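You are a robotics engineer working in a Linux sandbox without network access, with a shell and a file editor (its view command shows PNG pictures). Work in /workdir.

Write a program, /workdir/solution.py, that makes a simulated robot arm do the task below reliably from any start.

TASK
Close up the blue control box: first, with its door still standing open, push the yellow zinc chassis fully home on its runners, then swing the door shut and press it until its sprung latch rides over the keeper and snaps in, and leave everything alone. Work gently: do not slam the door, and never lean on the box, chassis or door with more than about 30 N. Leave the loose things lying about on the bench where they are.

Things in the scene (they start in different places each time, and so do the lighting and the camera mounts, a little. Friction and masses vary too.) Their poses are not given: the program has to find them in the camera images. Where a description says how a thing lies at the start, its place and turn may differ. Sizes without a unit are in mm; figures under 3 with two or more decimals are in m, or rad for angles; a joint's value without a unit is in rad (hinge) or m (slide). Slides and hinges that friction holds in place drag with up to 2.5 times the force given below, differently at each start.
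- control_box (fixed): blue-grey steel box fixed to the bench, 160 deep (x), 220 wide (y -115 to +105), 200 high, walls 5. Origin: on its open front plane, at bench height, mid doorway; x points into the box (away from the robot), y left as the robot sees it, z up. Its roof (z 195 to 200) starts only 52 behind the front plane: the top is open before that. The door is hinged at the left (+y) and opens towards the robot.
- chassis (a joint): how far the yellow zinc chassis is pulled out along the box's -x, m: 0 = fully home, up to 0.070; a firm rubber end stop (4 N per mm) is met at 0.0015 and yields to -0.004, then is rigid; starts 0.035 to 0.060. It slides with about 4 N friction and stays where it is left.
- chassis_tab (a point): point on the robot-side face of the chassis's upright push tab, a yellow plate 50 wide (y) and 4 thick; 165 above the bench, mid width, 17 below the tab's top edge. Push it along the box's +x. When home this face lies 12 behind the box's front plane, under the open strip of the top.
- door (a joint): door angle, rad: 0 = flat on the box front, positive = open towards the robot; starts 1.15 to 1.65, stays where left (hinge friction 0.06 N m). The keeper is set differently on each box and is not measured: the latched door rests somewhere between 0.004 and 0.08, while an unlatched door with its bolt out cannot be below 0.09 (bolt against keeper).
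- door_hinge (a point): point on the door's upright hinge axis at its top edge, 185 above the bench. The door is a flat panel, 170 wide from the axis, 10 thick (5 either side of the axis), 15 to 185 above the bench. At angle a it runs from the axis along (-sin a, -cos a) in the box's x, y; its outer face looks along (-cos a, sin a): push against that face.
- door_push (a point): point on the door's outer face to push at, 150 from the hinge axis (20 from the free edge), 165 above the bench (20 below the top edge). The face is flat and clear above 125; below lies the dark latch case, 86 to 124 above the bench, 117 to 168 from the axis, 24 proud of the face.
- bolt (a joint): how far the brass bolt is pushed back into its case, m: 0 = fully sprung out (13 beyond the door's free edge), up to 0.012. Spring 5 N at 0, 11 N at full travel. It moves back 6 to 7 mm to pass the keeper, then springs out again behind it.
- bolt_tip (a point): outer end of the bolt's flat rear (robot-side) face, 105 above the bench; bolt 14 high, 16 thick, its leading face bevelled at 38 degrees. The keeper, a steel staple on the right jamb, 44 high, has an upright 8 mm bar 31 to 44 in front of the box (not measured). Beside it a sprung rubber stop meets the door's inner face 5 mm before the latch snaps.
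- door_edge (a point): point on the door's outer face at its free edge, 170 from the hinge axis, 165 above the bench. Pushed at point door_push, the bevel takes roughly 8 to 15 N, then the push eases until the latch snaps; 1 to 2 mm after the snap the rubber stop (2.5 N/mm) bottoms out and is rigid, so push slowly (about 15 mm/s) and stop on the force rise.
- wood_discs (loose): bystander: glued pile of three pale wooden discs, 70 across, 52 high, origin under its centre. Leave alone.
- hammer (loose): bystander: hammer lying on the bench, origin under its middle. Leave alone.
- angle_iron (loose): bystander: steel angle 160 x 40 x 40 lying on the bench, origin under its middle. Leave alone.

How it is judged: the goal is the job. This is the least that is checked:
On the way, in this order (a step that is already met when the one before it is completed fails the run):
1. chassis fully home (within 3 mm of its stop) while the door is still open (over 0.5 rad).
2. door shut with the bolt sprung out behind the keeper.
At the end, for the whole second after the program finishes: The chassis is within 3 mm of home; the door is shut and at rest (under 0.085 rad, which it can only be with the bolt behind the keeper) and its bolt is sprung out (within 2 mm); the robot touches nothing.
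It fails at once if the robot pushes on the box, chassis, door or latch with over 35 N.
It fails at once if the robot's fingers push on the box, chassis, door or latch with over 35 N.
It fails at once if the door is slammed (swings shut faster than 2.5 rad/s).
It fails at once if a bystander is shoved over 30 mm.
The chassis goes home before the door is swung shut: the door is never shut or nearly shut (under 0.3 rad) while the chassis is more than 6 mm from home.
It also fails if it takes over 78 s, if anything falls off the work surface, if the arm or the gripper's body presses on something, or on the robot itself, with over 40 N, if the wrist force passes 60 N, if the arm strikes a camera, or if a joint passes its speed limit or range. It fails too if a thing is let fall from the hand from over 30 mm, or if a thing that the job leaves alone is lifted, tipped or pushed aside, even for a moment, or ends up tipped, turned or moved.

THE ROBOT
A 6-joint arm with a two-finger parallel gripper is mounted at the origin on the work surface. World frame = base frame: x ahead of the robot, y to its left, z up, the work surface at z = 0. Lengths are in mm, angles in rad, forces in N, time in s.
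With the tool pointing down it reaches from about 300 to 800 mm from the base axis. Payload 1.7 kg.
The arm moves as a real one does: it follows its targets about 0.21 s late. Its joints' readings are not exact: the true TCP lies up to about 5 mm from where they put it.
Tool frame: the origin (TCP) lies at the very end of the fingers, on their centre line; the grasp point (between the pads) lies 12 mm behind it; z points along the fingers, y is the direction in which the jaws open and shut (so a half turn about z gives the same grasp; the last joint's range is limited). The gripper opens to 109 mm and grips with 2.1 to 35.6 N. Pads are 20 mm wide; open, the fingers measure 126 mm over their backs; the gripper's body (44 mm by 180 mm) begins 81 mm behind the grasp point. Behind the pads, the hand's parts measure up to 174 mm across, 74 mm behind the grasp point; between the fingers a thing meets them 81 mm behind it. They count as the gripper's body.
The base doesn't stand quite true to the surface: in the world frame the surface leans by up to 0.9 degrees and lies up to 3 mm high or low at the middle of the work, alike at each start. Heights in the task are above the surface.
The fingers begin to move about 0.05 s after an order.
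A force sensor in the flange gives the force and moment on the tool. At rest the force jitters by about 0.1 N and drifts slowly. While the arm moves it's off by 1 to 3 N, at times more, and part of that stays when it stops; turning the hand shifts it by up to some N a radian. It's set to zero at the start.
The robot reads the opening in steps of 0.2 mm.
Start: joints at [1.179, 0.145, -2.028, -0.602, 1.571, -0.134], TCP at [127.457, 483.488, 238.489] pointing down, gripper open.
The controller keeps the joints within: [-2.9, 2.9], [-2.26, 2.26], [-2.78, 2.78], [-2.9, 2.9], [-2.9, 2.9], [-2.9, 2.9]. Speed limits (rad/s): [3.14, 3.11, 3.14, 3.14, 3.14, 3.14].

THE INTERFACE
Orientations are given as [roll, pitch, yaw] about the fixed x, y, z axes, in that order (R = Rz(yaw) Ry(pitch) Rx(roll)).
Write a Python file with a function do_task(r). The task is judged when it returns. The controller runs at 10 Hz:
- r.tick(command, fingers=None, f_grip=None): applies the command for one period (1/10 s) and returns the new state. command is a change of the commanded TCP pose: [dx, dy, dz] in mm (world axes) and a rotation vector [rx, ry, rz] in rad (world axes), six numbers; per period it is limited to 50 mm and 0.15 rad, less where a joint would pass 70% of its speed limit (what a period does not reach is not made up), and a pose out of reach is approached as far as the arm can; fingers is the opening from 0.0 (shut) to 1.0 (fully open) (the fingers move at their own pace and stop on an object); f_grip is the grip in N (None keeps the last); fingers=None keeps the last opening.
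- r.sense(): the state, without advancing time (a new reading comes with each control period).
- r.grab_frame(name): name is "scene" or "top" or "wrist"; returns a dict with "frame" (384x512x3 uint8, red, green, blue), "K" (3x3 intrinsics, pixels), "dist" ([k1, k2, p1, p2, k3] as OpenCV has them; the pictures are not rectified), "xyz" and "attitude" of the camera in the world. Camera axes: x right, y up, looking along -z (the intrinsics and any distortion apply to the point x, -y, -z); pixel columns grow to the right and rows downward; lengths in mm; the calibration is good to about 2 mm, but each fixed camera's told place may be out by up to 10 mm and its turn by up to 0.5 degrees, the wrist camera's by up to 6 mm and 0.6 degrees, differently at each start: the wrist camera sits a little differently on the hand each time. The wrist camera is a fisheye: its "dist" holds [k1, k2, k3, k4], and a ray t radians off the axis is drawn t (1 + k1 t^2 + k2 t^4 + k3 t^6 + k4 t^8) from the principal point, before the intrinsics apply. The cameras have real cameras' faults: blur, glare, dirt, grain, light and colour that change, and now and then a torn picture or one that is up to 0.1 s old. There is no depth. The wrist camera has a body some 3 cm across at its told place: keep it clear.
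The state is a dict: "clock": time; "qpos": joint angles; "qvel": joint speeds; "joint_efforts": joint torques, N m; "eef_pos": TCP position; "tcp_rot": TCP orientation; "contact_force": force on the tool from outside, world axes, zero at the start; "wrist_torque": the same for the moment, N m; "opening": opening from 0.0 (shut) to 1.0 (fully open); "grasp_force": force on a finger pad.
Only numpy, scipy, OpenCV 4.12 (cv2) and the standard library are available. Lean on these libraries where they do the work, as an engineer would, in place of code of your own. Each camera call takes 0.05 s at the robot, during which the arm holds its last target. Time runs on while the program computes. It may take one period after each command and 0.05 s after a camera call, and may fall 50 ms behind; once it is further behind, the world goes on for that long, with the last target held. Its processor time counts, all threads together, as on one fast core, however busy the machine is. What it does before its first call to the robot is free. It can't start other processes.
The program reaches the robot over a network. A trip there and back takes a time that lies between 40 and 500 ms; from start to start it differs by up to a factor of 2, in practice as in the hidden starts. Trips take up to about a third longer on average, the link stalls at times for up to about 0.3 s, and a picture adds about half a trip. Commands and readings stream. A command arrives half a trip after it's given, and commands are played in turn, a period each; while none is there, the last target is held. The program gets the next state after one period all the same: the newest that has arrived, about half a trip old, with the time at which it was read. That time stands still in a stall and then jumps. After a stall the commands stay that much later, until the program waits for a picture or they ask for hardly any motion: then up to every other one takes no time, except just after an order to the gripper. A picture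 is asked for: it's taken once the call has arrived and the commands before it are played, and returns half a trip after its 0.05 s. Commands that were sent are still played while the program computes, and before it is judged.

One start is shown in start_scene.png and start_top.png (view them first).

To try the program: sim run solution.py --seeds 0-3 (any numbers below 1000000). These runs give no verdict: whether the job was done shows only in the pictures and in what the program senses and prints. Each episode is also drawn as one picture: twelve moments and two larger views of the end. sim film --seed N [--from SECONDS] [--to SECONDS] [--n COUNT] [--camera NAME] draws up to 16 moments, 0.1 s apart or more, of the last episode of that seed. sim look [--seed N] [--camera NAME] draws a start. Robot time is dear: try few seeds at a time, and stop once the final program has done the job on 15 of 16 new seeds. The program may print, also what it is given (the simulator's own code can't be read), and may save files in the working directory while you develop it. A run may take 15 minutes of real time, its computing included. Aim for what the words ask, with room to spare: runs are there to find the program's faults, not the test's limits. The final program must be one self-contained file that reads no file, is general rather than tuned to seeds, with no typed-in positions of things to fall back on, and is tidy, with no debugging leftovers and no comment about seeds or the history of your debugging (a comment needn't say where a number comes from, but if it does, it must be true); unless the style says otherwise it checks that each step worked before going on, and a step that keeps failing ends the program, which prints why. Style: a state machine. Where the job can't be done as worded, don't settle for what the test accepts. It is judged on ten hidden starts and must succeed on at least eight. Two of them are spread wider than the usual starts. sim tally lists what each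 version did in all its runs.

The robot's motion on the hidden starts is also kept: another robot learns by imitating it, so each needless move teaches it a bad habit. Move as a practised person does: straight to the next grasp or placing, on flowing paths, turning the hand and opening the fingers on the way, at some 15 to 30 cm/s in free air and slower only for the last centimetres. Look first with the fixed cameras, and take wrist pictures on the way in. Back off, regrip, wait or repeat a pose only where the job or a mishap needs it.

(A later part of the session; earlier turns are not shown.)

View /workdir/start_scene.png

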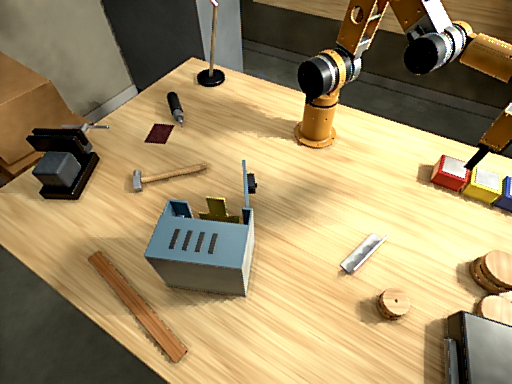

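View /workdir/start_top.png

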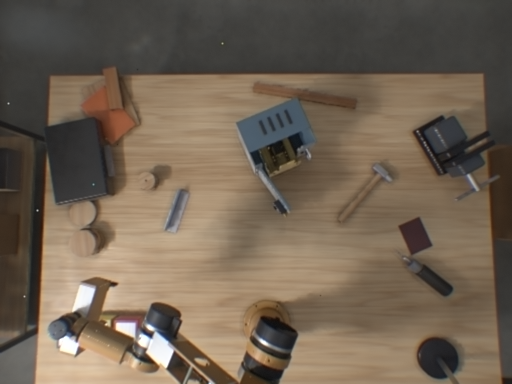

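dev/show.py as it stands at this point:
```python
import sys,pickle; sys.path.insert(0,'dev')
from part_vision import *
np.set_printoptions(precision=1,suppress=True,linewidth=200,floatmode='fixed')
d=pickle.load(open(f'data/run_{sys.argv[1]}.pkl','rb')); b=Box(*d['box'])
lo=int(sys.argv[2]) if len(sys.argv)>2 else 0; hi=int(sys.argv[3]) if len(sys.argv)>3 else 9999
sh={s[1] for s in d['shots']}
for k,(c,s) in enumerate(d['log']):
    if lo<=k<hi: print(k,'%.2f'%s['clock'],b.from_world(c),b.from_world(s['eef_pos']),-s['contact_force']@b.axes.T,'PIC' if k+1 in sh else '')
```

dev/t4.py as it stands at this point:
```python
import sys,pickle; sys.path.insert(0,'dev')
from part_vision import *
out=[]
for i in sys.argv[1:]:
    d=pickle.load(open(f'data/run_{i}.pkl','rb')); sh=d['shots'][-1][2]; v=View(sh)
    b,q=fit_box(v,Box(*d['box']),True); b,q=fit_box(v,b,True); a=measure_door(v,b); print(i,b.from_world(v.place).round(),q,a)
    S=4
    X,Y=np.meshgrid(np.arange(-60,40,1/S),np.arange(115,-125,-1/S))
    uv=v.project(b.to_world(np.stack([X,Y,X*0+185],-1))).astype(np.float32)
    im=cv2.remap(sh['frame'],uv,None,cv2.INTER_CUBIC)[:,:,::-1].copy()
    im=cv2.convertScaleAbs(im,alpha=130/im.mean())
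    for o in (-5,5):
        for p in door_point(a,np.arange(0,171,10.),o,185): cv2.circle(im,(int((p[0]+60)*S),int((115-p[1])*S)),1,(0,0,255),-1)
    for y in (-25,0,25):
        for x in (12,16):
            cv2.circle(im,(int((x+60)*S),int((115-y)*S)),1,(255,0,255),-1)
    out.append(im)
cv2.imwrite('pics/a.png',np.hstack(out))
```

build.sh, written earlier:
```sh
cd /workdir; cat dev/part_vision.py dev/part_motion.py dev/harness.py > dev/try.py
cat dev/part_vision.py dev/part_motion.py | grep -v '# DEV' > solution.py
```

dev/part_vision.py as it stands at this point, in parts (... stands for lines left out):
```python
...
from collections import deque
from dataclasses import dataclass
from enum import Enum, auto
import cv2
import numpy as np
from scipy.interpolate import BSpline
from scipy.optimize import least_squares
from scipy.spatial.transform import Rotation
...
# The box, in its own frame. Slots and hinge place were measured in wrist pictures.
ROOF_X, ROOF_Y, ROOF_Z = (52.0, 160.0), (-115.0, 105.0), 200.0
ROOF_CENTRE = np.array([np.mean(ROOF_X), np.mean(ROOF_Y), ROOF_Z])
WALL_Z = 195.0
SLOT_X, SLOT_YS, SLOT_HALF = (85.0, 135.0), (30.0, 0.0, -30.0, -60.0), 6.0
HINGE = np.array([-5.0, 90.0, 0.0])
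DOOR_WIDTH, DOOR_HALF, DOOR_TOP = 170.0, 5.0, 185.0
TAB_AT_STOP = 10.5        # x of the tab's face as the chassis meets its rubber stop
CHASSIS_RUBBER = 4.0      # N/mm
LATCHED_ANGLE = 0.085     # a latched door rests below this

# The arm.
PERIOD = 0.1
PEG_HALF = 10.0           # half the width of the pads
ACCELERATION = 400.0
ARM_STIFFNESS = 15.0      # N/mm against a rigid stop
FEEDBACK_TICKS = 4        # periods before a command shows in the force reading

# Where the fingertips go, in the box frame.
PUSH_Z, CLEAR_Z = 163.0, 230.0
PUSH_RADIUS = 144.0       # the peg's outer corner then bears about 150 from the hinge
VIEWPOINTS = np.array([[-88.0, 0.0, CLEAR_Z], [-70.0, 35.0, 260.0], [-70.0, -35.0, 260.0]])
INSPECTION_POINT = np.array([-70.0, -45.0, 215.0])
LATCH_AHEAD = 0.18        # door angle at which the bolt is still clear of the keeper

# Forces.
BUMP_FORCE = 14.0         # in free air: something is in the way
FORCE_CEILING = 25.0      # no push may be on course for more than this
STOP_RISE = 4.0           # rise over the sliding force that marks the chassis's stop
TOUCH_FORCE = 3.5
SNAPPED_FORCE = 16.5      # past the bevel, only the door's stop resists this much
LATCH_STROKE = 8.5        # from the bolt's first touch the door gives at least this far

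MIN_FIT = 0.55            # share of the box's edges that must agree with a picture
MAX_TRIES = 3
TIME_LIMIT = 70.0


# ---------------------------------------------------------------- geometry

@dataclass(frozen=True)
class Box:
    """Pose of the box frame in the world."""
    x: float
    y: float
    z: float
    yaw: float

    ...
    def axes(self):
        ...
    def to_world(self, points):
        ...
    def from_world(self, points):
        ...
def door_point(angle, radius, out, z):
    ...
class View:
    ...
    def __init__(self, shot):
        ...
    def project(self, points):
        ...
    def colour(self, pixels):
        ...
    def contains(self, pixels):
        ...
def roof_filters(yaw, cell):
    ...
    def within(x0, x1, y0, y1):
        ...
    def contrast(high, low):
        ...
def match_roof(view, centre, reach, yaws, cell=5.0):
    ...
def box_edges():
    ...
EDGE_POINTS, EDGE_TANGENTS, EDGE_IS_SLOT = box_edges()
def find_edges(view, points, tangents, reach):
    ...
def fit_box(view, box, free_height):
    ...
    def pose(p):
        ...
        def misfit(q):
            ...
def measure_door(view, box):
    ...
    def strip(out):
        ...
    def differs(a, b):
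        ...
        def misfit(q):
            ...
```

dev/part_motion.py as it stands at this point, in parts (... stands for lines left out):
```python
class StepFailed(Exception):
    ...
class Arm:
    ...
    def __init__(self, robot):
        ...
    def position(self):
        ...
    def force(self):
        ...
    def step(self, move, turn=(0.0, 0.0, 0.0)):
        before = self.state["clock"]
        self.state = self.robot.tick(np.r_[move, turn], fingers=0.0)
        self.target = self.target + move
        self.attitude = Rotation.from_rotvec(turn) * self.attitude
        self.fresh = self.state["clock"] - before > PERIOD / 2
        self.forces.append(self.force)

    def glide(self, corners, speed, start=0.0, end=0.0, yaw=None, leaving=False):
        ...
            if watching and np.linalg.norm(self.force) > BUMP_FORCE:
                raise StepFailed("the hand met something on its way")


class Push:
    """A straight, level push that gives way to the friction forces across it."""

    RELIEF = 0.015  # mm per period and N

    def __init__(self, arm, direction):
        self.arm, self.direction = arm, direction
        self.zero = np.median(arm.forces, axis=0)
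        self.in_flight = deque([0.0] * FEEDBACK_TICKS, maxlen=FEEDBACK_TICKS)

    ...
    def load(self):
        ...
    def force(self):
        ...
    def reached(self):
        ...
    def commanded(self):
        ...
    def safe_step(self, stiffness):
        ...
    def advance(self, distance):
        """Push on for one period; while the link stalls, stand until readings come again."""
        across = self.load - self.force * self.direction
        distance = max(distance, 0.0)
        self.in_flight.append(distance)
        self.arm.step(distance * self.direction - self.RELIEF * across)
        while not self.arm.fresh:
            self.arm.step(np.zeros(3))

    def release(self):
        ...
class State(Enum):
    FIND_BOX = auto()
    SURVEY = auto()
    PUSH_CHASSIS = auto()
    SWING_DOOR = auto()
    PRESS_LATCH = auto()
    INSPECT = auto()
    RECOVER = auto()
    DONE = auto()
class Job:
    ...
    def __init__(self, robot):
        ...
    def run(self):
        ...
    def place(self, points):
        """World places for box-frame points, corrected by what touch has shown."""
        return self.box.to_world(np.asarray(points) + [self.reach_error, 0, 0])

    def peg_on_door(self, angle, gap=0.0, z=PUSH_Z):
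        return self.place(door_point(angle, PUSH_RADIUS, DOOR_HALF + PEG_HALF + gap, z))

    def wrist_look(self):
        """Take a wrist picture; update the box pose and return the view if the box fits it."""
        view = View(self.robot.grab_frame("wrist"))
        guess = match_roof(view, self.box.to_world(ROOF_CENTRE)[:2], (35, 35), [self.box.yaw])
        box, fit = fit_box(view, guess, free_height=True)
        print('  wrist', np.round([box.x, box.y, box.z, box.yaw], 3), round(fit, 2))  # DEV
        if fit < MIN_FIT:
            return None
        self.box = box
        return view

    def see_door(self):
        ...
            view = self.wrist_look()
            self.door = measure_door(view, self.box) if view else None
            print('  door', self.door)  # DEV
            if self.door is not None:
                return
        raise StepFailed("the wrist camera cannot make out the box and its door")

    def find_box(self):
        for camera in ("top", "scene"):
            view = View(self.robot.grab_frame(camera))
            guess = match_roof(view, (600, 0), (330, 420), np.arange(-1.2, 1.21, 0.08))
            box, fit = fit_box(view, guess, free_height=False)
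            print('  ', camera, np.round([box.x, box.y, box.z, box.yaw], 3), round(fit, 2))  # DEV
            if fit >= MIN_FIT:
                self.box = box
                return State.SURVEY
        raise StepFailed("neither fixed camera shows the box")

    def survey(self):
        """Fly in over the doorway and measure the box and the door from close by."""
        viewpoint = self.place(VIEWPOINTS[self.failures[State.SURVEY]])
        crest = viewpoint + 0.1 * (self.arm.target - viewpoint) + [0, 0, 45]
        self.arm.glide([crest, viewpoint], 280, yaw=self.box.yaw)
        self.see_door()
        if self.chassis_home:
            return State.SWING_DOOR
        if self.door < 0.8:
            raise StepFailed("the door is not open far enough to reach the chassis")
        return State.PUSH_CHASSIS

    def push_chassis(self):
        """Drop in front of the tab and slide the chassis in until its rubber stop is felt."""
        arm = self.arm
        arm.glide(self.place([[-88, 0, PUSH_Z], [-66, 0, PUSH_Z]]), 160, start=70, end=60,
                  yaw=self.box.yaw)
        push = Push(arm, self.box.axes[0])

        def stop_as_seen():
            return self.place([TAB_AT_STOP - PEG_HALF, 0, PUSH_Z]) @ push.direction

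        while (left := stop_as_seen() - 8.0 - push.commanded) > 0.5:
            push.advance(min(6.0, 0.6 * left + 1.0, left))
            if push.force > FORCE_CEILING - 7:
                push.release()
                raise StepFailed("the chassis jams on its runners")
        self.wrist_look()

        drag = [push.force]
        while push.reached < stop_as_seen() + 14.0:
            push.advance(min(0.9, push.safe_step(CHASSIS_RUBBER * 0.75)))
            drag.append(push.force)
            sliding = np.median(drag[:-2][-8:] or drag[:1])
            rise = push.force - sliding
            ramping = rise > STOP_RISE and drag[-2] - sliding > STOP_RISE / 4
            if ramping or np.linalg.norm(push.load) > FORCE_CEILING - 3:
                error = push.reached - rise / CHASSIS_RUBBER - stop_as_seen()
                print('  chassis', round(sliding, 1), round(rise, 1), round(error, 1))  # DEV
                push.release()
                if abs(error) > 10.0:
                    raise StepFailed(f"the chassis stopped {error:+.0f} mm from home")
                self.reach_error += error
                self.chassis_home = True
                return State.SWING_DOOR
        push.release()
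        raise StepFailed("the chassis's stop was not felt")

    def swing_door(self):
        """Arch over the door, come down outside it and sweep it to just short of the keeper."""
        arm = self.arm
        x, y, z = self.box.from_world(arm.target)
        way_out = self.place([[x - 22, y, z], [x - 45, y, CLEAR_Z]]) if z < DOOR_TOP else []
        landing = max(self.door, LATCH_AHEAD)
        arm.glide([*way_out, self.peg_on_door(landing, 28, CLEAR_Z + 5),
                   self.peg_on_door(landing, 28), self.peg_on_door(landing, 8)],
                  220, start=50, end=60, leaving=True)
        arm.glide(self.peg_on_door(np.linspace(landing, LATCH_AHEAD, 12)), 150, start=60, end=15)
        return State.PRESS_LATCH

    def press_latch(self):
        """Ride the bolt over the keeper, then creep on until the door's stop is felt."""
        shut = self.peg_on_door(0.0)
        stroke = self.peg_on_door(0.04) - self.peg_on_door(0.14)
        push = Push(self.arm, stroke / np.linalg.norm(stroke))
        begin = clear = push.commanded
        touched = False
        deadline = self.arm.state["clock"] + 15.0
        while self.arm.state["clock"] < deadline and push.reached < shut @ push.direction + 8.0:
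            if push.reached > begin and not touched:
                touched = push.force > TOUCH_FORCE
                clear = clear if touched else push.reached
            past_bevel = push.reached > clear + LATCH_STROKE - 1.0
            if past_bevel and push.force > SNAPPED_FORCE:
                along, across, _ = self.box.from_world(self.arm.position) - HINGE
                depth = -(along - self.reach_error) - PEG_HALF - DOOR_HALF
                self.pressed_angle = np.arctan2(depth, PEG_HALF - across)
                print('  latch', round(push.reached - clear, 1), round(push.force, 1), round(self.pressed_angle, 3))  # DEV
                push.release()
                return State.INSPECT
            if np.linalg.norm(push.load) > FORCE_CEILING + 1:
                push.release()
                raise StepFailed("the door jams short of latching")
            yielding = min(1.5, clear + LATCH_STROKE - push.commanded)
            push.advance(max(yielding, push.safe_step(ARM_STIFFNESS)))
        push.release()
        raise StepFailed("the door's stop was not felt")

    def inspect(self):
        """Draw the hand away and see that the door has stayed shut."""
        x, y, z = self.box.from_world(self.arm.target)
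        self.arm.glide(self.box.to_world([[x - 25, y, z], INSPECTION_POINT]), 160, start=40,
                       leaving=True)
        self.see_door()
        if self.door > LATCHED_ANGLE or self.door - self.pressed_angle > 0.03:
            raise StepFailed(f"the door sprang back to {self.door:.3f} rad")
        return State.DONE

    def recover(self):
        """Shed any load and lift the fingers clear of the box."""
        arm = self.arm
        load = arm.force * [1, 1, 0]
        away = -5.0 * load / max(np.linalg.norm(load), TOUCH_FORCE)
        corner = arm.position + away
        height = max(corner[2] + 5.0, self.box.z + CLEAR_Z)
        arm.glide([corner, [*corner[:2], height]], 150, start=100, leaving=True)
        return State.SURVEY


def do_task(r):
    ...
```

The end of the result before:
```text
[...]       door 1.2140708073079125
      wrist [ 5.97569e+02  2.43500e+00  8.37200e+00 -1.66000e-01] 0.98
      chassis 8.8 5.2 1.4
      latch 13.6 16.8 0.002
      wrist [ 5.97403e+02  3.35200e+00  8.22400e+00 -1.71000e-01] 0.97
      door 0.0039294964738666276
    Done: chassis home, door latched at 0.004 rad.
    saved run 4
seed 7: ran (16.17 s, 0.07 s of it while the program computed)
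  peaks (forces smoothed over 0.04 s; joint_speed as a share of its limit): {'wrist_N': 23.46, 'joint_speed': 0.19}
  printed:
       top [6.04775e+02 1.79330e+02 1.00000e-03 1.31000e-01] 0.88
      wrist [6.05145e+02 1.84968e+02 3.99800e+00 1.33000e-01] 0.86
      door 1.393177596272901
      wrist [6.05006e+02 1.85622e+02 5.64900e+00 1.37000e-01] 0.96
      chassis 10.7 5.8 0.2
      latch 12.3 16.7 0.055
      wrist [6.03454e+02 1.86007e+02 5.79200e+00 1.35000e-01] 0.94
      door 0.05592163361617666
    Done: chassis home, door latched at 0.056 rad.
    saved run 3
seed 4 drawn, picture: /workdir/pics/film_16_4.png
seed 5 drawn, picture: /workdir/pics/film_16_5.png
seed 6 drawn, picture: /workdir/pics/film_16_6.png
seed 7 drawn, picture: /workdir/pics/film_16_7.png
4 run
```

```bash
cd /workdir; python3 dev/show.py 4 80; echo; python3 dev/show.py 2 20 125;  python3 dev/t4.py 2 3 4 5
```

View /workdir/pics/a.png

```text
80 8.75 [-143.8   52.4  163.1] [-149.4   71.9  178.2] [-1.7  3.3 -0.7] 
81 8.85 [-140.2   41.4  163.1] [-147.8   66.1  171.0] [-1.7  3.6 -0.7] 
82 8.93 [-134.7   28.0  163.1] [-145.6   60.1  168.3] [-1.4  3.0  0.3] 
83 9.04 [-127.9   15.1  163.1] [-142.2   51.1  166.8] [-1.1  0.9 -2.7] 
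84 9.14 [-119.8    2.9  163.1] [-138.1   39.8  165.9] [-2.3  0.5 -2.3] 
85 9.24 [-110.5   -8.4  163.1] [-134.4   27.0  163.6] [-2.5  2.9 -0.2] 
86 9.34 [-100.0  -18.7  163.1] [-126.9   14.6  163.6] [-2.5  1.3  2.7] 
87 9.43 [-88.6 -27.9 163.1] [-118.5    3.7  164.1] [-2.5  0.7  1.3] 
88 9.55 [-76.4 -35.9 163.1] [-107.1   -9.2  164.3] [-1.5  0.5 -0.1] 
89 9.64 [-63.7 -42.4 163.1] [-97.5 -18.4 164.3] [-1.4  1.0  0.2] 
90 9.74 [-53.5 -46.6 163.1] [-86.2 -27.4 164.2] [-1.1  2.3 -1.1] 
91 9.81 [-46.8 -49.0 163.1] [-78.3 -32.8 164.1] [-1.7  1.8 -1.1] 
92 9.95 [-43.6 -50.1 163.1] [-62.2 -41.9 163.9] [-0.8  2.8  0.7] 
93 10.03 [-42.1 -50.4 163.1] [-54.7 -45.5 163.6] [-1.8  2.3 -0.4] 
94 10.15 [-40.6 -50.7 163.1] [-47.8 -48.3 163.5] [-1.9  2.6 -0.8] 
95 10.24 [-39.1 -51.0 163.2] [-44.8 -49.2 163.6] [-1.4  3.0 -0.2] 
96 10.35 [-37.7 -51.3 163.2] [-42.5 -49.8 163.8] [-0.6  2.8  1.2] 
97 10.45 [-36.2 -51.6 163.2] [-40.6 -50.2 164.0] [-0.8  2.8  0.9] 
98 10.48 [-34.7 -51.9 163.1] [-40.1 -50.3 164.0] [-1.0  2.4  0.6] 
99 10.65 [-34.7 -51.9 163.1] [-37.3 -50.9 164.1] [-1.1  3.4  0.3] 
100 10.74 [-33.3 -52.2 163.1] [-36.0 -51.1 164.2] [-0.8  2.8  0.4] 
101 10.84 [-31.8 -52.5 163.1] [-35.0 -51.4 164.1] [-1.1  2.7 -0.2] 
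102 10.94 [-30.3 -52.8 163.2] [-34.3 -51.5 164.1] [-0.5  2.9 -0.4] 
103 11.04 [-28.9 -53.1 163.2] [-33.1 -51.8 164.1] [-0.6  2.7 -0.9] 
104 11.14 [-27.4 -53.4 163.2] [-31.7 -52.1 164.1] [-1.5  2.8 -0.5] 
105 11.25 [-25.9 -53.7 163.2] [-30.6 -52.2 164.0] [ 7.2  1.9 -6.3] 
106 11.35 [-24.5 -54.0 163.3] [-29.3 -52.4 164.0] [ 8.1  1.0 -7.0] 
107 11.45 [-23.4 -54.2 163.4] [-27.9 -52.5 164.0] [ 9.2  0.5 -7.6] 
108 11.55 [-23.4 -54.3 163.5] [-26.5 -52.7 164.0] [ 8.7 -0.4 -7.6] 
109 11.64 [-23.4 -54.3 163.6] [-25.2 -52.8 164.1] [ 3.2 -0.2 -3.4] 
110 11.74 [-23.2 -54.3 163.7] [-24.2 -53.1 164.0] [ 1.3  0.4 -1.9] 
111 11.83 [-22.9 -54.3 163.7] [-23.9 -53.2 164.0] [ 1.3  0.4 -1.2] 
112 11.94 [-22.5 -54.4 163.7] [-23.8 -53.4 164.0] [ 1.6  0.3 -0.4] 
113 12.05 [-22.2 -54.5 163.7] [-23.5 -53.6 164.0] [1.7 0.0 0.3] 
114 12.14 [-21.8 -54.5 163.7] [-23.3 -53.7 164.0] [2.5 0.1 0.5] 
115 12.22 [-21.5 -54.6 163.7] [-23.1 -53.7 164.0] [ 4.0 -0.3 -0.8] 
116 12.22 [-21.3 -54.6 163.8] [-23.1 -53.7 164.0] [ 4.0 -0.3 -0.8] 
117 12.44 [-21.3 -54.6 163.8] [-22.4 -53.7 164.0] [ 4.5  0.3 -1.5] 
118 12.54 [-21.0 -54.7 163.8] [-22.2 -53.7 164.0] [ 4.5  0.7 -1.6] 
119 12.64 [-20.7 -54.7 163.8] [-22.1 -53.7 164.0] [ 4.4  0.6 -1.3] 
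120 12.73 [-20.4 -54.8 163.8] [-21.8 -53.8 164.0] [ 4.6  0.7 -1.2] 
121 12.85 [-20.1 -54.9 163.9] [-21.5 -53.8 164.0] [ 4.5  0.1 -0.8] 
122 12.95 [-19.8 -54.9 163.9] [-21.2 -53.8 164.0] [ 3.9 -1.3 -0.7] 
123 13.05 [-19.5 -54.9 163.9] [-20.9 -53.8 164.0] [ 3.3 -1.1 -0.2] 
124 13.14 [-19.1 -55.0 163.9] [-20.6 -53.9 164.0] [ 3.2 -1.3  0.2] 
125 13.23 [-18.8 -55.0 163.9] [-20.3 -53.8 164.0] [ 2.6 -0.9  0.2] 
126 13.35 [-18.5 -55.1 163.9] [-19.8 -54.2 164.2] [-0.5  2.7  1.1] 
127 13.45 [-18.1 -55.2 163.9] [-19.3 -54.5 164.4] [ 5.5 -0.5 -2.0] 
128 13.55 [-18.0 -55.2 163.9] [-19.3 -54.6 164.3] [ 8.8 -0.4 -3.9] 
129 13.65 [-17.9 -55.2 164.0] [-19.2 -54.5 164.3] [11.4 -0.2 -6.2] 
130 13.73 [-17.8 -55.2 164.1] [-19.1 -54.6 164.3] [11.7 -0.0 -5.9] 
131 13.85 [-17.6 -55.3 164.2] [-19.0 -54.5 164.4] [12.3 -0.2 -6.5] 
132 13.95 [-17.5 -55.3 164.3] [-18.9 -54.6 164.3] [12.7 -0.1 -6.3] 
133 14.04 [-17.4 -55.4 164.4] [-18.9 -54.6 164.4] [12.5  0.1 -6.3] 
134 14.15 [-17.2 -55.4 164.5] [-18.8 -54.6 164.3] [12.9 -0.1 -6.4] 
135 14.24 [-17.1 -55.4 164.6] [-18.7 -54.6 164.4] [13.0  0.0 -6.3] 
136 14.34 [-16.9 -55.5 164.7] [-18.7 -54.6 164.4] [13.1 -0.2 -6.2] 
137 14.45 [-16.8 -55.5 164.8] [-18.6 -54.6 164.4] [13.7 -0.4 -5.8] 
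138 14.54 [-16.7 -55.6 164.8] [-18.6 -54.6 164.4] [13.6 -0.1 -5.7] 
139 14.59 [-16.5 -55.6 164.9] [-18.6 -54.6 164.4] [13.7 -0.3 -5.9] 
140 14.59 [-16.5 -55.6 164.9] [-18.6 -54.6 164.4] [13.7 -0.3 -5.9] 
141 14.85 [-16.5 -55.6 164.9] [-18.4 -54.6 164.4] [14.3  0.0 -5.8] 
142 14.95 [-16.4 -55.7 165.0] [-18.4 -54.6 164.4] [14.4  0.2 -5.7] 
143 15.05 [-16.3 -55.7 165.1] [-18.4 -54.6 164.4] [14.3  0.2 -5.7] 
144 15.15 [-16.2 -55.8 165.2] [-18.4 -54.6 164.4] [14.3 -0.0 -5.7] 
145 15.25 [-16.1 -55.8 165.3] [-18.4 -54.6 164.4] [14.4  0.0 -5.6] 
146 15.35 [-15.9 -55.9 165.4] [-18.3 -54.6 164.4] [14.6 -0.9 -5.7] 
147 15.43 [-15.8 -55.9 165.5] [-18.3 -54.6 164.4] [14.8 -2.1 -5.4] 
148 15.54 [-17.8 -55.5 165.5] [-18.2 -54.6 164.4] [14.9 -1.7 -5.4] 
149 15.65 [-23.6 -55.4 166.1] [-18.2 -54.6 164.4] [15.1 -1.7 -5.3] 
150 15.74 [-32.5 -54.8 169.7] [-18.2 -54.6 164.4] [14.8 -1.8 -5.5] 
151 15.84 [-43.1 -53.3 177.7] [-18.6 -54.6 164.4] [11.1 -1.4 -9.2] 
152 15.95 [-53.3 -51.1 189.3] [-22.9 -55.2 165.1] [-2.2  3.8  0.3] 
153 16.05 [-60.8 -49.0 200.3] [-31.0 -55.1 168.9] [-1.9  3.4  0.1] 
154 16.14 [-65.7 -47.5 208.4] [-37.9 -54.9 178.0] [-1.8  4.0 -0.6] 
155 16.25 [-68.5 -46.5 213.4] [-47.3 -54.1 189.7] [-2.8  4.3  0.2] 
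156 16.35 [-69.5 -46.2 215.1] [-54.5 -52.4 200.2] [-2.0  3.5  0.2] PIC

20 2.27 [-97.2   0.2 234.2] [-171.1   33.6  251.4] [-2.3  0.6 -0.3] 
21 2.42 [-92.7  -2.0 230.6] [-140.2   18.5  247.2] [-2.7  2.9 -0.1] 
22 2.52 [-91.3  -2.6 229.1] [-123.1    9.8  243.1] [-3.8  1.3  0.4] PIC
23 2.95 [-90.6  -2.4 219.6] [-93.3  -1.8 230.5] [-3.8  0.2 -0.3] 
24 3.06 [-89.0  -2.1 205.8] [-92.2  -1.9 230.3] [-3.2  0.7 -0.1] 
25 3.15 [-85.9  -1.6 189.4] [-89.7  -0.6 230.4] [-3.2  1.4 -1.0] 
26 3.26 [-80.6  -1.3 173.8] [-88.0  -0.0 223.3] [-2.2  0.8 -2.2] 
27 3.36 [-72.8  -1.0 163.7] [-87.1  -0.0 212.3] [-3.4 -0.2 -0.9] 
28 3.46 [-64.9  -1.0 161.1] [-84.3   0.5 199.4] [-1.5  1.7 -0.2] 
29 3.56 [-58.9  -1.0 161.1] [-80.1   0.6 184.9] [-4.0  1.0 -0.5] 
30 3.65 [-52.9  -1.0 161.1] [-75.0   0.5 173.7] [-2.9 -0.8  0.9] 
31 3.68 [-46.9  -1.0 161.1] [-73.4   0.1 170.2] [-3.6 -0.6 -0.0] 
32 3.85 [-46.9  -1.0 161.1] [-63.9  -1.1 162.2] [-3.4  1.5  0.9] 
33 3.95 [-40.9  -1.1 161.1] [-57.1  -0.6 162.7] [-2.4  0.7 -0.3] 
34 4.05 [-34.9  -1.1 161.1] [-51.4  -0.2 163.3] [-4.2  0.6 -0.8] 
35 4.15 [-28.9  -1.1 161.1] [-47.6   0.0 163.5] [-2.8  1.0  0.3] 
36 4.25 [-22.9  -1.1 161.1] [-43.7   0.2 163.6] [-3.0 -0.1 -0.5] 
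37 4.36 [-16.9  -1.1 161.1] [-38.6  -0.1 163.0] [-3.5  0.0 -0.8] 
38 4.45 [-10.9  -1.1 161.1] [-33.9   0.0 162.8] [  7.9   2.5 -10.3] 
39 4.55 [ -7.2  -1.2 161.2] [-28.3   0.1 162.9] [ 8.2  3.9 -9.5] 
40 4.65 [ -6.4  -1.2 161.4] [-22.3   0.1 162.9] [ 7.5  1.9 -8.9] PIC
41 5.04 [ -6.4  -1.2 161.5] [ -7.2   0.3 163.1] [ 6.6 -0.8 -7.5] 
42 5.14 [ -6.4  -1.2 161.6] [ -6.7   0.3 163.1] [ 6.6 -0.5 -7.6] 
43 5.24 [ -5.5  -1.2 161.7] [ -6.5   0.3 163.1] [ 6.7 -0.3 -7.4] 
44 5.34 [ -4.6  -1.2 161.8] [ -6.6   0.3 163.1] [ 6.7 -0.4 -6.9] 
45 5.43 [ -3.7  -1.2 161.9] [ -6.5   0.3 163.1] [ 6.5 -0.8 -6.2] 
46 5.53 [ -2.8  -1.1 162.0] [ -6.1   0.3 163.1] [ 6.4 -0.4 -5.9] 
47 5.63 [ -1.9  -1.1 162.1] [ -5.4   0.3 163.1] [ 6.7 -0.1 -5.7] 
48 5.73 [ -1.0  -1.1 162.2] [ -4.6   0.3 163.1] [ 6.3 -0.9 -5.8] 
49 5.83 [ -0.1  -1.1 162.3] [ -3.8   0.3 163.1] [ 6.6 -0.4 -5.9] 
50 5.93 [  0.8  -1.1 162.4] [ -3.0   0.3 163.2] [ 8.4  0.1 -6.8] 
51 6.01 [  1.7  -1.1 162.5] [ -2.5   0.3 163.2] [ 9.8  0.3 -7.7] 
52 6.14 [  2.4  -1.1 162.6] [ -1.7   0.4 163.1] [13.0  1.3 -9.7] 
53 6.22 [ -2.5  -1.1 162.6] [ -1.1   0.4 163.1] [ 14.9   2.5 -11.0] 
54 6.34 [ -9.5  -1.1 163.3] [ -0.4   0.4 163.1] [ 17.2   3.3 -12.6] 
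55 6.44 [-19.7  -1.2 167.8] [ -0.3   0.4 163.1] [ 17.0   3.2 -12.7] 
56 6.53 [-30.2  -1.2 178.9] [ -0.6   0.0 163.1] [-1.1 -2.6 -0.8] 
57 6.64 [-38.5  -1.3 196.4] [ -5.9  -2.1 162.3] [-4.7 -0.1  0.1] 
58 6.73 [-48.9   5.2 214.3] [-13.7  -1.8 166.8] [-3.5  1.6 -0.5] 
59 6.84 [-62.3  19.7 224.3] [-23.8  -1.1 178.0] [-4.3  0.7  2.2] 
60 6.92 [-75.7  36.7 229.6] [-31.5  -0.2 189.7] [-3.3  0.7  1.2] 
61 7.03 [-88.8  54.5 232.2] [-43.0   3.5 203.5] [-5.0  0.7  0.8] 
62 7.13 [-101.6   72.7  233.3] [-55.2  15.0 217.6] [-2.9  2.3 -0.6] 
63 7.21 [-114.4   91.0  233.1] [-64.6  25.7 224.0] [-2.3  0.6 -0.9] 
64 7.34 [-127.0  109.1  230.9] [-82.0  47.5 230.1] [-2.8  1.2 -0.6] 
65 7.44 [-139.2  126.7  224.8] [-94.8  65.1 234.4] [-3.9  1.6 -1.2] 
66 7.54 [-148.6  140.1  210.4] [-107.4   83.2  235.8] [-2.9  2.3 -1.1] 
67 7.64 [-149.9  141.6  190.3] [-120.4  100.8  233.5] [-4.0  1.0 -0.3] 
68 7.73 [-150.2  137.8  174.5] [-132.2  115.6  227.4] [-3.9 -0.0  0.2] 
69 7.84 [-150.7  129.8  165.5] [-141.3  131.2  216.9] [-3.1  1.3 -0.5] 
70 7.93 [-151.3  122.0  163.8] [-144.9  137.9  203.4] [-4.7 -0.0 -0.0] 
71 8.03 [-151.9  114.1  163.8] [-147.7  137.1  186.7] [-4.1 -0.9  0.7] 
72 8.10 [-153.1  102.4  163.8] [-149.8  134.6  178.1] [-3.3  0.1  0.4] 
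73 8.24 [-153.7   87.7  163.8] [-151.9  126.0  168.5] [-3.5 -0.6  0.4] 
74 8.34 [-152.8   72.8  163.8] [-152.6  117.0  164.5] [-3.3 -0.7  0.2] 
75 8.43 [-150.3   58.2  163.8] [-152.8  109.2  164.3] [-3.5 -0.9  2.0] 
76 8.52 [-146.4   43.9  163.8] [-153.2   99.0  164.4] [-3.2 -1.7  1.9] 
77 8.63 [-141.0   30.0  163.8] [-152.6   83.7  164.8] [-3.9 -3.1  1.0] 
78 8.72 [-134.3   16.8  163.8] [-151.2   70.8  165.1] [-5.9 -2.4  0.9] 
79 8.82 [-126.2    4.3  163.8] [-148.3   56.6  165.3] [-4.0 -2.7 -0.3] 
80 8.94 [-116.9   -7.2  163.8] [-143.2   40.1  165.3] [-3.7 -2.7 -1.3] 
81 9.04 [-106.4  -17.8  163.8] [-137.4   26.5  165.2] [-3.0 -2.4 -0.3] 
82 9.13 [-94.9 -27.2 163.8] [-130.9   14.7  165.2] [-2.7 -2.7 -0.8] 
83 9.24 [-82.5 -35.4 163.8] [-121.9    1.6  165.1] [-2.6 -1.4 -1.3] 
84 9.28 [-69.6 -42.0 163.8] [-118.1   -3.2  165.1] [-2.2 -1.2 -0.1] 
85 9.43 [-59.2 -46.3 163.8] [-103.5  -19.5  165.1] [-1.8 -1.8  0.7] 
86 9.53 [-52.3 -48.9 163.8] [-93.7 -28.5 165.5] [-2.9  0.1  1.4] 
87 9.62 [-49.0 -50.1 163.8] [-85.8 -33.0 165.9] [-2.2 -0.6  0.9] 
88 9.73 [-47.6 -50.4 163.7] [-75.1 -37.9 166.0] [-3.0 -1.7 -0.7] 
89 9.83 [-46.1 -50.7 163.8] [-64.8 -42.4 165.7] [-2.0 -0.3 -1.7] 
90 9.94 [-44.6 -51.0 163.8] [-56.6 -46.3 164.9] [-2.1 -0.3  0.1] 
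91 10.03 [-43.2 -51.3 163.8] [-52.2 -48.4 164.6] [-2.5  0.1 -0.7] 
92 10.13 [-41.7 -51.6 163.8] [-49.3 -49.4 164.5] [-2.8 -0.9 -0.1] 
93 10.24 [-40.7 -51.8 163.8] [-47.3 -50.0 164.6] [-2.4  0.0  0.6] 
94 10.33 [-39.2 -52.1 163.8] [-45.7 -50.3 164.6] [-2.5 -0.2  0.0] 
95 10.43 [-37.8 -52.4 163.8] [-44.2 -50.5 164.6] [ 1.2 -0.4 -1.1] 
96 10.53 [-36.3 -52.7 163.8] [-43.3 -50.6 164.5] [ 6.6  0.5 -6.7] 
97 10.63 [-36.0 -52.8 163.9] [-42.2 -50.8 164.5] [ 7.3  0.8 -7.2] 
98 10.72 [-36.0 -52.8 164.0] [-41.1 -50.9 164.6] [ 5.4  0.6 -6.1] 
99 10.83 [-36.0 -52.9 164.1] [-39.2 -51.2 164.6] [ 2.9 -1.0 -3.6] 
100 10.94 [-35.7 -53.0 164.1] [-38.0 -51.4 164.6] [ 6.0 -0.1 -6.4] 
101 11.01 [-35.5 -53.0 164.2] [-37.6 -51.4 164.6] [ 6.8 -0.6 -6.5] 
102 11.13 [-35.3 -53.1 164.3] [-37.4 -51.4 164.6] [ 6.8 -1.5 -5.9] 
103 11.23 [-35.1 -53.2 164.4] [-37.2 -51.5 164.6] [ 6.8 -1.8 -5.3] 
104 11.33 [-34.9 -53.2 164.5] [-37.1 -51.5 164.6] [ 6.4 -2.1 -5.0] 
105 11.42 [-34.6 -53.3 164.6] [-37.0 -51.5 164.6] [ 6.8 -2.9 -4.6] 
106 11.53 [-34.4 -53.3 164.6] [-36.8 -51.5 164.7] [ 6.7 -3.1 -4.3] 
107 11.63 [-34.2 -53.4 164.7] [-36.7 -51.5 164.7] [ 6.9 -3.9 -3.8] 
108 11.72 [-33.9 -53.4 164.7] [-36.6 -51.6 164.7] [ 7.0 -3.7 -3.5] 
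109 11.83 [-33.7 -53.5 164.8] [-36.4 -51.6 164.7] [ 7.0 -3.9 -3.2] 
110 11.93 [-33.4 -53.5 164.8] [-36.2 -51.6 164.7] [ 6.9 -3.9 -2.9] 
111 12.04 [-33.2 -53.5 164.9] [-36.0 -51.6 164.7] [ 6.9 -4.4 -2.5] 
112 12.13 [-32.9 -53.6 164.9] [-35.8 -51.6 164.7] [ 6.3 -4.5 -2.3] 
113 12.23 [-32.7 -53.6 164.9] [-35.6 -51.6 164.7] [ 6.2 -4.8 -2.0] 
114 12.34 [-32.4 -53.6 165.0] [-35.3 -51.7 164.7] [ 5.7 -4.8 -1.1] 
115 12.43 [-32.1 -53.6 165.0] [-35.1 -51.7 164.7] [ 5.5 -5.1 -0.9] 
116 12.54 [-31.9 -53.6 165.0] [-34.8 -51.8 164.8] [ 3.3 -5.3  1.1] 
117 12.62 [-31.6 -53.7 165.0] [-34.4 -52.0 164.8] [ 3.8 -2.4 -0.8] 
118 12.72 [-31.3 -53.7 165.0] [-34.3 -52.1 164.7] [ 6.8 -3.1 -3.0] 
119 12.82 [-31.1 -53.7 165.0] [-34.3 -52.0 164.7] [ 9.3 -1.9 -4.8] 
120 12.94 [-31.1 -53.8 165.1] [-34.2 -52.0 164.7] [12.5 -0.3 -7.8] 
121 13.03 [-31.0 -53.8 165.2] [-34.1 -52.0 164.7] [14.0 -0.8 -8.3] 
122 13.13 [-30.9 -53.9 165.3] [-34.0 -52.1 164.7] [14.2 -1.3 -8.0] 
123 13.22 [-30.8 -54.0 165.5] [-33.9 -52.1 164.7] [14.2 -1.6 -8.0] 
124 13.33 [-30.7 -54.0 165.6] [-33.9 -52.1 164.7] [13.9 -2.0 -8.1] 
2 [ 16. -37. 366.] 0.9375 0.07193333178095167
3 [ 21. -38. 370.] 0.9375 0.05487511753880562
4 [ 20. -38. 372.] 0.96875 0.003760815079415986
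5 [ 18. -37. 372.] 0.975 0.030854472119097188
```

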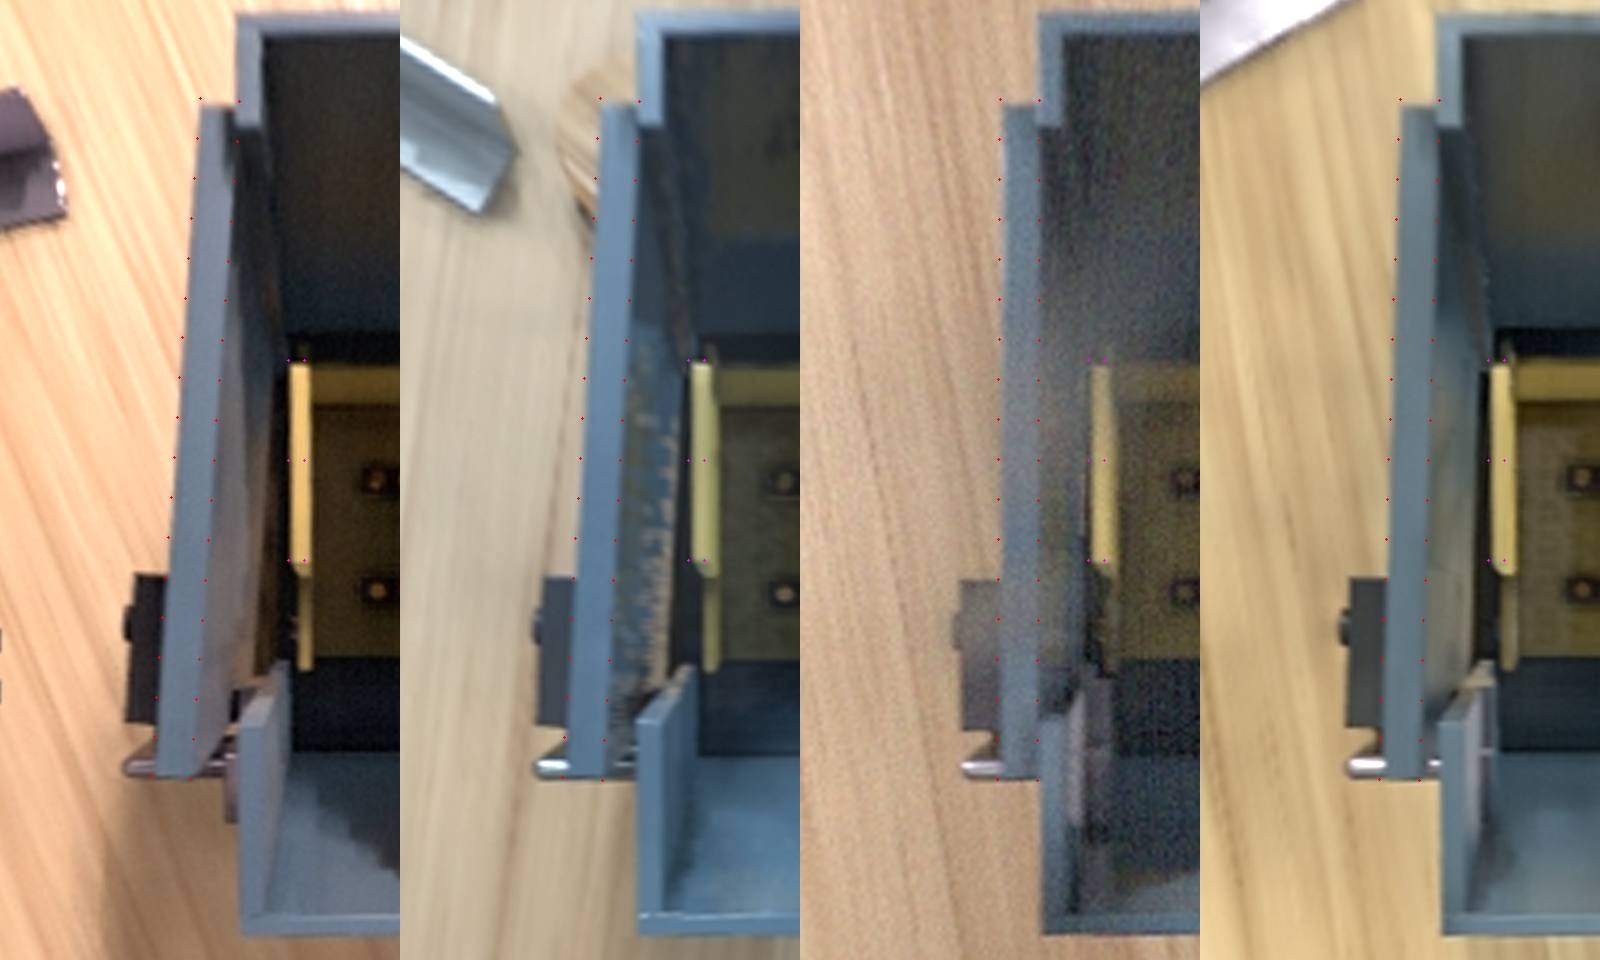

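```bash
cd /workdir; python3 - <<'E'
def sub(s,a,b):
    assert s.count(a)==1,a
    return s.replace(a,b)
s=open('dev/part_vision.py').read()
a=s.index("TAB_AT_STOP ="); b=s.index("# ---------------------------------------------------------------- geometry")
s=s[:a]+'''TAB_AT_STOP = 10.5        # x of the tab's face as the chassis meets its rubber stop
CHASSIS_RUBBER = 4.0      # N/mm
LATCH_AHEAD = 0.19        # door angle at which the bolt is still clear of the keeper
BEVEL_LENGTH = 7.5        # travel from the bolt's first touch until its bevel has passed
LATCH_STROKE = 10.0       # and about the least travel from that touch to the snap
LATCHED_ANGLE = 0.087     # a latched door rests below this, an unlatched one above
MAX_REBOUND = 0.02        # a latched door opens less than this when let go

# The arm.
PERIOD = 0.1
PEG_HALF = 10.0           # half the width of the pads
ACCELERATION = 400.0
ARM_STIFFNESS = 15.0      # N/mm against a rigid stop
FEEDBACK_TICKS = 4        # periods before a command shows in the force reading

# Where the fingertips go, in the box frame.
PUSH_Z, CLEAR_Z = 163.0, 230.0
PUSH_RADIUS = 144.0       # the peg's outer corner then bears about 150 from the hinge
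VIEWPOINTS = np.array([[-88.0, 0.0, 222.0], [-80.0, 30.0, 245.0], [-80.0, -30.0, 245.0]])
INSPECTION_POINT = np.array([-70.0, -45.0, 215.0])

# Forces.
TOUCH_FORCE = 3.5
BUMP_FORCE = 14.0         # in free air: something is in the way
STOP_RISE = 4.0           # rise over the sliding force that marks the chassis's stop
SNAPPED_FORCE = 16.5      # past the bevel, only the door's stop resists this much
JAM_FORCE = 24.0          # a push is broken off here
FORCE_CEILING = 27.0      # no creeping push may be on course for more than this

MIN_FIT = 0.55            # share of the box's edges that must agree with a picture
MAX_TRIES = 3
TIME_LIMIT = 65.0


'''+s[b:]
open('dev/part_vision.py','w').write(s)

s=open('dev/part_motion.py').read()
s=sub(s,'self.state["clock"] - before > PERIOD / 2','self.state["clock"] > before')
s=sub(s,"RELIEF = 0.015","RELIEF = 0.022")
s=sub(s,'''        distance = max(distance, 0.0)
''','''        if np.linalg.norm(self.load) > JAM_FORCE:
            self.release()
            raise StepFailed("the push jammed")
        distance = max(distance, 0.0)
''')
s=sub(s,'''        across = self.load - self.force * self.direction
''','')
s=sub(s,'''        self.in_flight.append(distance)
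''','''        across = self.load - self.force * self.direction
        self.in_flight.append(distance)
''')
a=s.index("    def wrist_look"); b=s.index("    def find_box")
s=s[:a]+'''    def see_box_and_door(self):
        """Measure both with the wrist camera; a spoilt picture is taken once more."""
        for _ in range(2):
            view = View(self.robot.grab_frame("wrist"))
            guess = match_roof(view, self.box.to_world(ROOF_CENTRE)[:2], (35, 35), [self.box.yaw])
            box, fit = fit_box(view, guess, free_height=True)
            door = measure_door(view, box) if fit >= MIN_FIT else None
            print('  wrist', np.round([box.x, box.y, box.z], 1), round(box.yaw, 3), round(fit, 2), door)  # DEV
            if door is not None:
                self.box, self.door = box, door
                return
        raise StepFailed("the wrist camera cannot make out the box and its door")

'''+s[b:]
s=s.replace("self.see_door()","self.see_box_and_door()")
s=sub(s,"np.round([box.x, box.y, box.z, box.yaw], 3), round(fit, 2))","np.round([box.x, box.y], 1), round(box.yaw, 3), round(fit, 2))")
a=s.index("    def survey"); b=s.index("    def swing_door")
s=s[:a]+'''    def survey(self):
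        """Fly in over the doorway and measure the box and the door on the way down.

        The flight ends vertically, so that a late picture errs only in height.
        """
        viewpoint = self.place(VIEWPOINTS[self.failures[State.SURVEY]])
        above = viewpoint + [0, 0, 50]
        crest = above + 0.15 * (self.arm.target - viewpoint) + [0, 0, 10]
        self.arm.glide([crest, above, viewpoint], 280, yaw=self.box.yaw)
        self.see_box_and_door()
        if self.chassis_home:
            return State.SWING_DOOR
        if self.door < 0.8:
            raise StepFailed("the door is not open far enough to reach the chassis")
        return State.PUSH_CHASSIS

    def push_chassis(self):
        """Drop in front of the tab and slide the chassis in until its rubber stop is felt."""
        self.arm.glide(self.place([[-88, 0, PUSH_Z], [-66, 0, PUSH_Z]]), 160, start=40, end=60,
                       yaw=self.box.yaw)
        push = Push(self.arm, self.box.axes[0])
        stop = self.place([TAB_AT_STOP - PEG_HALF, 0, PUSH_Z]) @ push.direction
        drag = deque(maxlen=10)
        while push.reached < stop + 14.0:
            sliding_step = min(6.0, 0.4 * (stop - 6.0 - push.commanded))
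            push.advance(max(sliding_step, min(0.8, push.safe_step(CHASSIS_RUBBER))))
            if push.reached > stop - 22.0:
                drag.append(push.force)
            if push.reached < stop - 10.0 or len(drag) < 4:
                continue
            *earlier, previous, latest = drag
            sliding = np.median(earlier)
            if latest - sliding > STOP_RISE and previous - sliding > STOP_RISE / 4:
                self.reach_error += push.reached - (latest - sliding) / CHASSIS_RUBBER - stop
                print('  chassis', round(sliding, 1), round(latest - sliding, 1), round(self.reach_error, 1))  # DEV
                self.chassis_home = True
                push.release()
                return State.SWING_DOOR
        push.release()
        raise StepFailed("the chassis's stop was not felt")

'''+s[b:]
a=s.index("    def press_latch"); b=s.index("    def inspect")
s=s[:a]+'''    def press_latch(self):
        """Ride the bolt over the keeper, then creep on until the door's stop is felt."""
        stroke = self.peg_on_door(0.04) - self.peg_on_door(0.14)
        push = Push(self.arm, stroke / np.linalg.norm(stroke))
        too_far = self.peg_on_door(0.0, gap=-8.0) @ push.direction
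        begin = last_free = push.commanded
        touched = False
        while push.commanded < too_far and self.arm.state["clock"] < TIME_LIMIT:
            if push.reached > begin and not touched:
                touched = push.force > TOUCH_FORCE
                last_free = last_free if touched else push.reached
            if push.reached > last_free + BEVEL_LENGTH and push.force > SNAPPED_FORCE:
                x, y, _ = self.box.from_world(self.arm.position) - HINGE
                self.pressed_angle = np.arctan2(self.reach_error - x - PEG_HALF - DOOR_HALF,
                                                PEG_HALF - y)
                print('  latch', round(push.reached - last_free, 1), round(push.force, 1), round(self.pressed_angle, 3))  # DEV
                push.release()
                return State.INSPECT
            bevel_step = min(1.5, last_free + LATCH_STROKE - push.commanded)
            push.advance(max(bevel_step, push.safe_step(ARM_STIFFNESS)))
        push.release()
        raise StepFailed("the door's stop was not felt")

'''+s[b:]
s=sub(s,"self.pressed_angle > 0.03","self.pressed_angle > MAX_REBOUND")
s=sub(s,'''        load = arm.force * [1, 1, 0]
        away = -5.0 * load / max(np.linalg.norm(load), TOUCH_FORCE)
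        corner = arm.position + away
''','''        corner = arm.position - np.clip(0.5 * arm.force, -6.0, 6.0) * [1, 1, 0]
''')
open('dev/part_motion.py','w').write(s)
E
sh dev/build.sh; sim run dev/try.py --seeds 0-2;  sim run dev/try.py --seeds 6
```

```text
seed 0: ran (17.49 s, 0.08 s of it while the program computed)
  peaks (forces smoothed over 0.04 s; joint_speed as a share of its limit): {'wrist_N': 18.08, 'joint_speed': 0.2}
  printed:
       top [661.7  12.5] -0.264 0.92
      wrist [650.3  16.6   4.7] -0.263 0.99 1.6131662157372244
      chassis 6.5 5.0 3.6
      latch 12.7 16.9 0.012
      wrist [649.6  17.3   6.6] -0.261 0.98 0.012229921307009008
    Done: chassis home, door latched at 0.012 rad.
    saved run 7
seed 1: ran (15.05 s, 0.07 s of it while the program computed)
  peaks (forces smoothed over 0.04 s; joint_speed as a share of its limit): {'wrist_N': 19.34, 'joint_speed': 0.21}
  printed:
       top [608.7  49. ] -0.133 0.94
      wrist [614.4  44.7   3.1] -0.141 0.87 1.1539724085512884
      chassis 7.1 4.5 2.4
      latch 11.2 16.6 0.048
      wrist [613.7  45.4   5.2] -0.135 0.97 0.02951951600626384
    Done: chassis home, door latched at 0.030 rad.
    saved run 6
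seed 2: ran (17.87 s, 0.06 s of it while the program computed)
  peaks (forces smoothed over 0.04 s; joint_speed as a share of its limit): {'wrist_N': 22.36, 'joint_speed': 0.21}
  printed:
       top [602.2  20.1] -0.437 0.88
      wrist [586.2  23.5   2.3] -0.445 0.96 1.4698040861387818
      chassis 10.3 5.1 4.7
      latch 12.5 16.5 0.026
      wrist [586.1  24.5   3.3] -0.443 0.96 0.03914389425796361
    Done: chassis home, door latched at 0.039 rad.
    saved run 8
seed 0 drawn, picture: /workdir/pics/film_19_0.png
seed 1 drawn, picture: /workdir/pics/film_19_1.png
seed 2 drawn, picture: /workdir/pics/film_19_2.png
3 run
seed 6: ran (17.0 s, 0.05 s of it while the program computed)
  peaks (forces smoothed over 0.04 s; joint_speed as a share of its limit): {'wrist_N': 18.36, 'joint_speed': 0.22}
  printed:
       top [595.8  -2.6] -0.16 0.76
      wrist [597.9   2.6   6.5] -0.172 0.86 1.20531818159322
      chassis 8.6 4.0 1.0
      latch 14.5 16.5 -0.001
      wrist [597.4   3.4   8.3] -0.172 0.98 0.005365717804060524
    Done: chassis home, door latched at 0.005 rad.
    saved run 9
seed 6 drawn, picture: /workdir/pics/film_20_6.png
1 run
```

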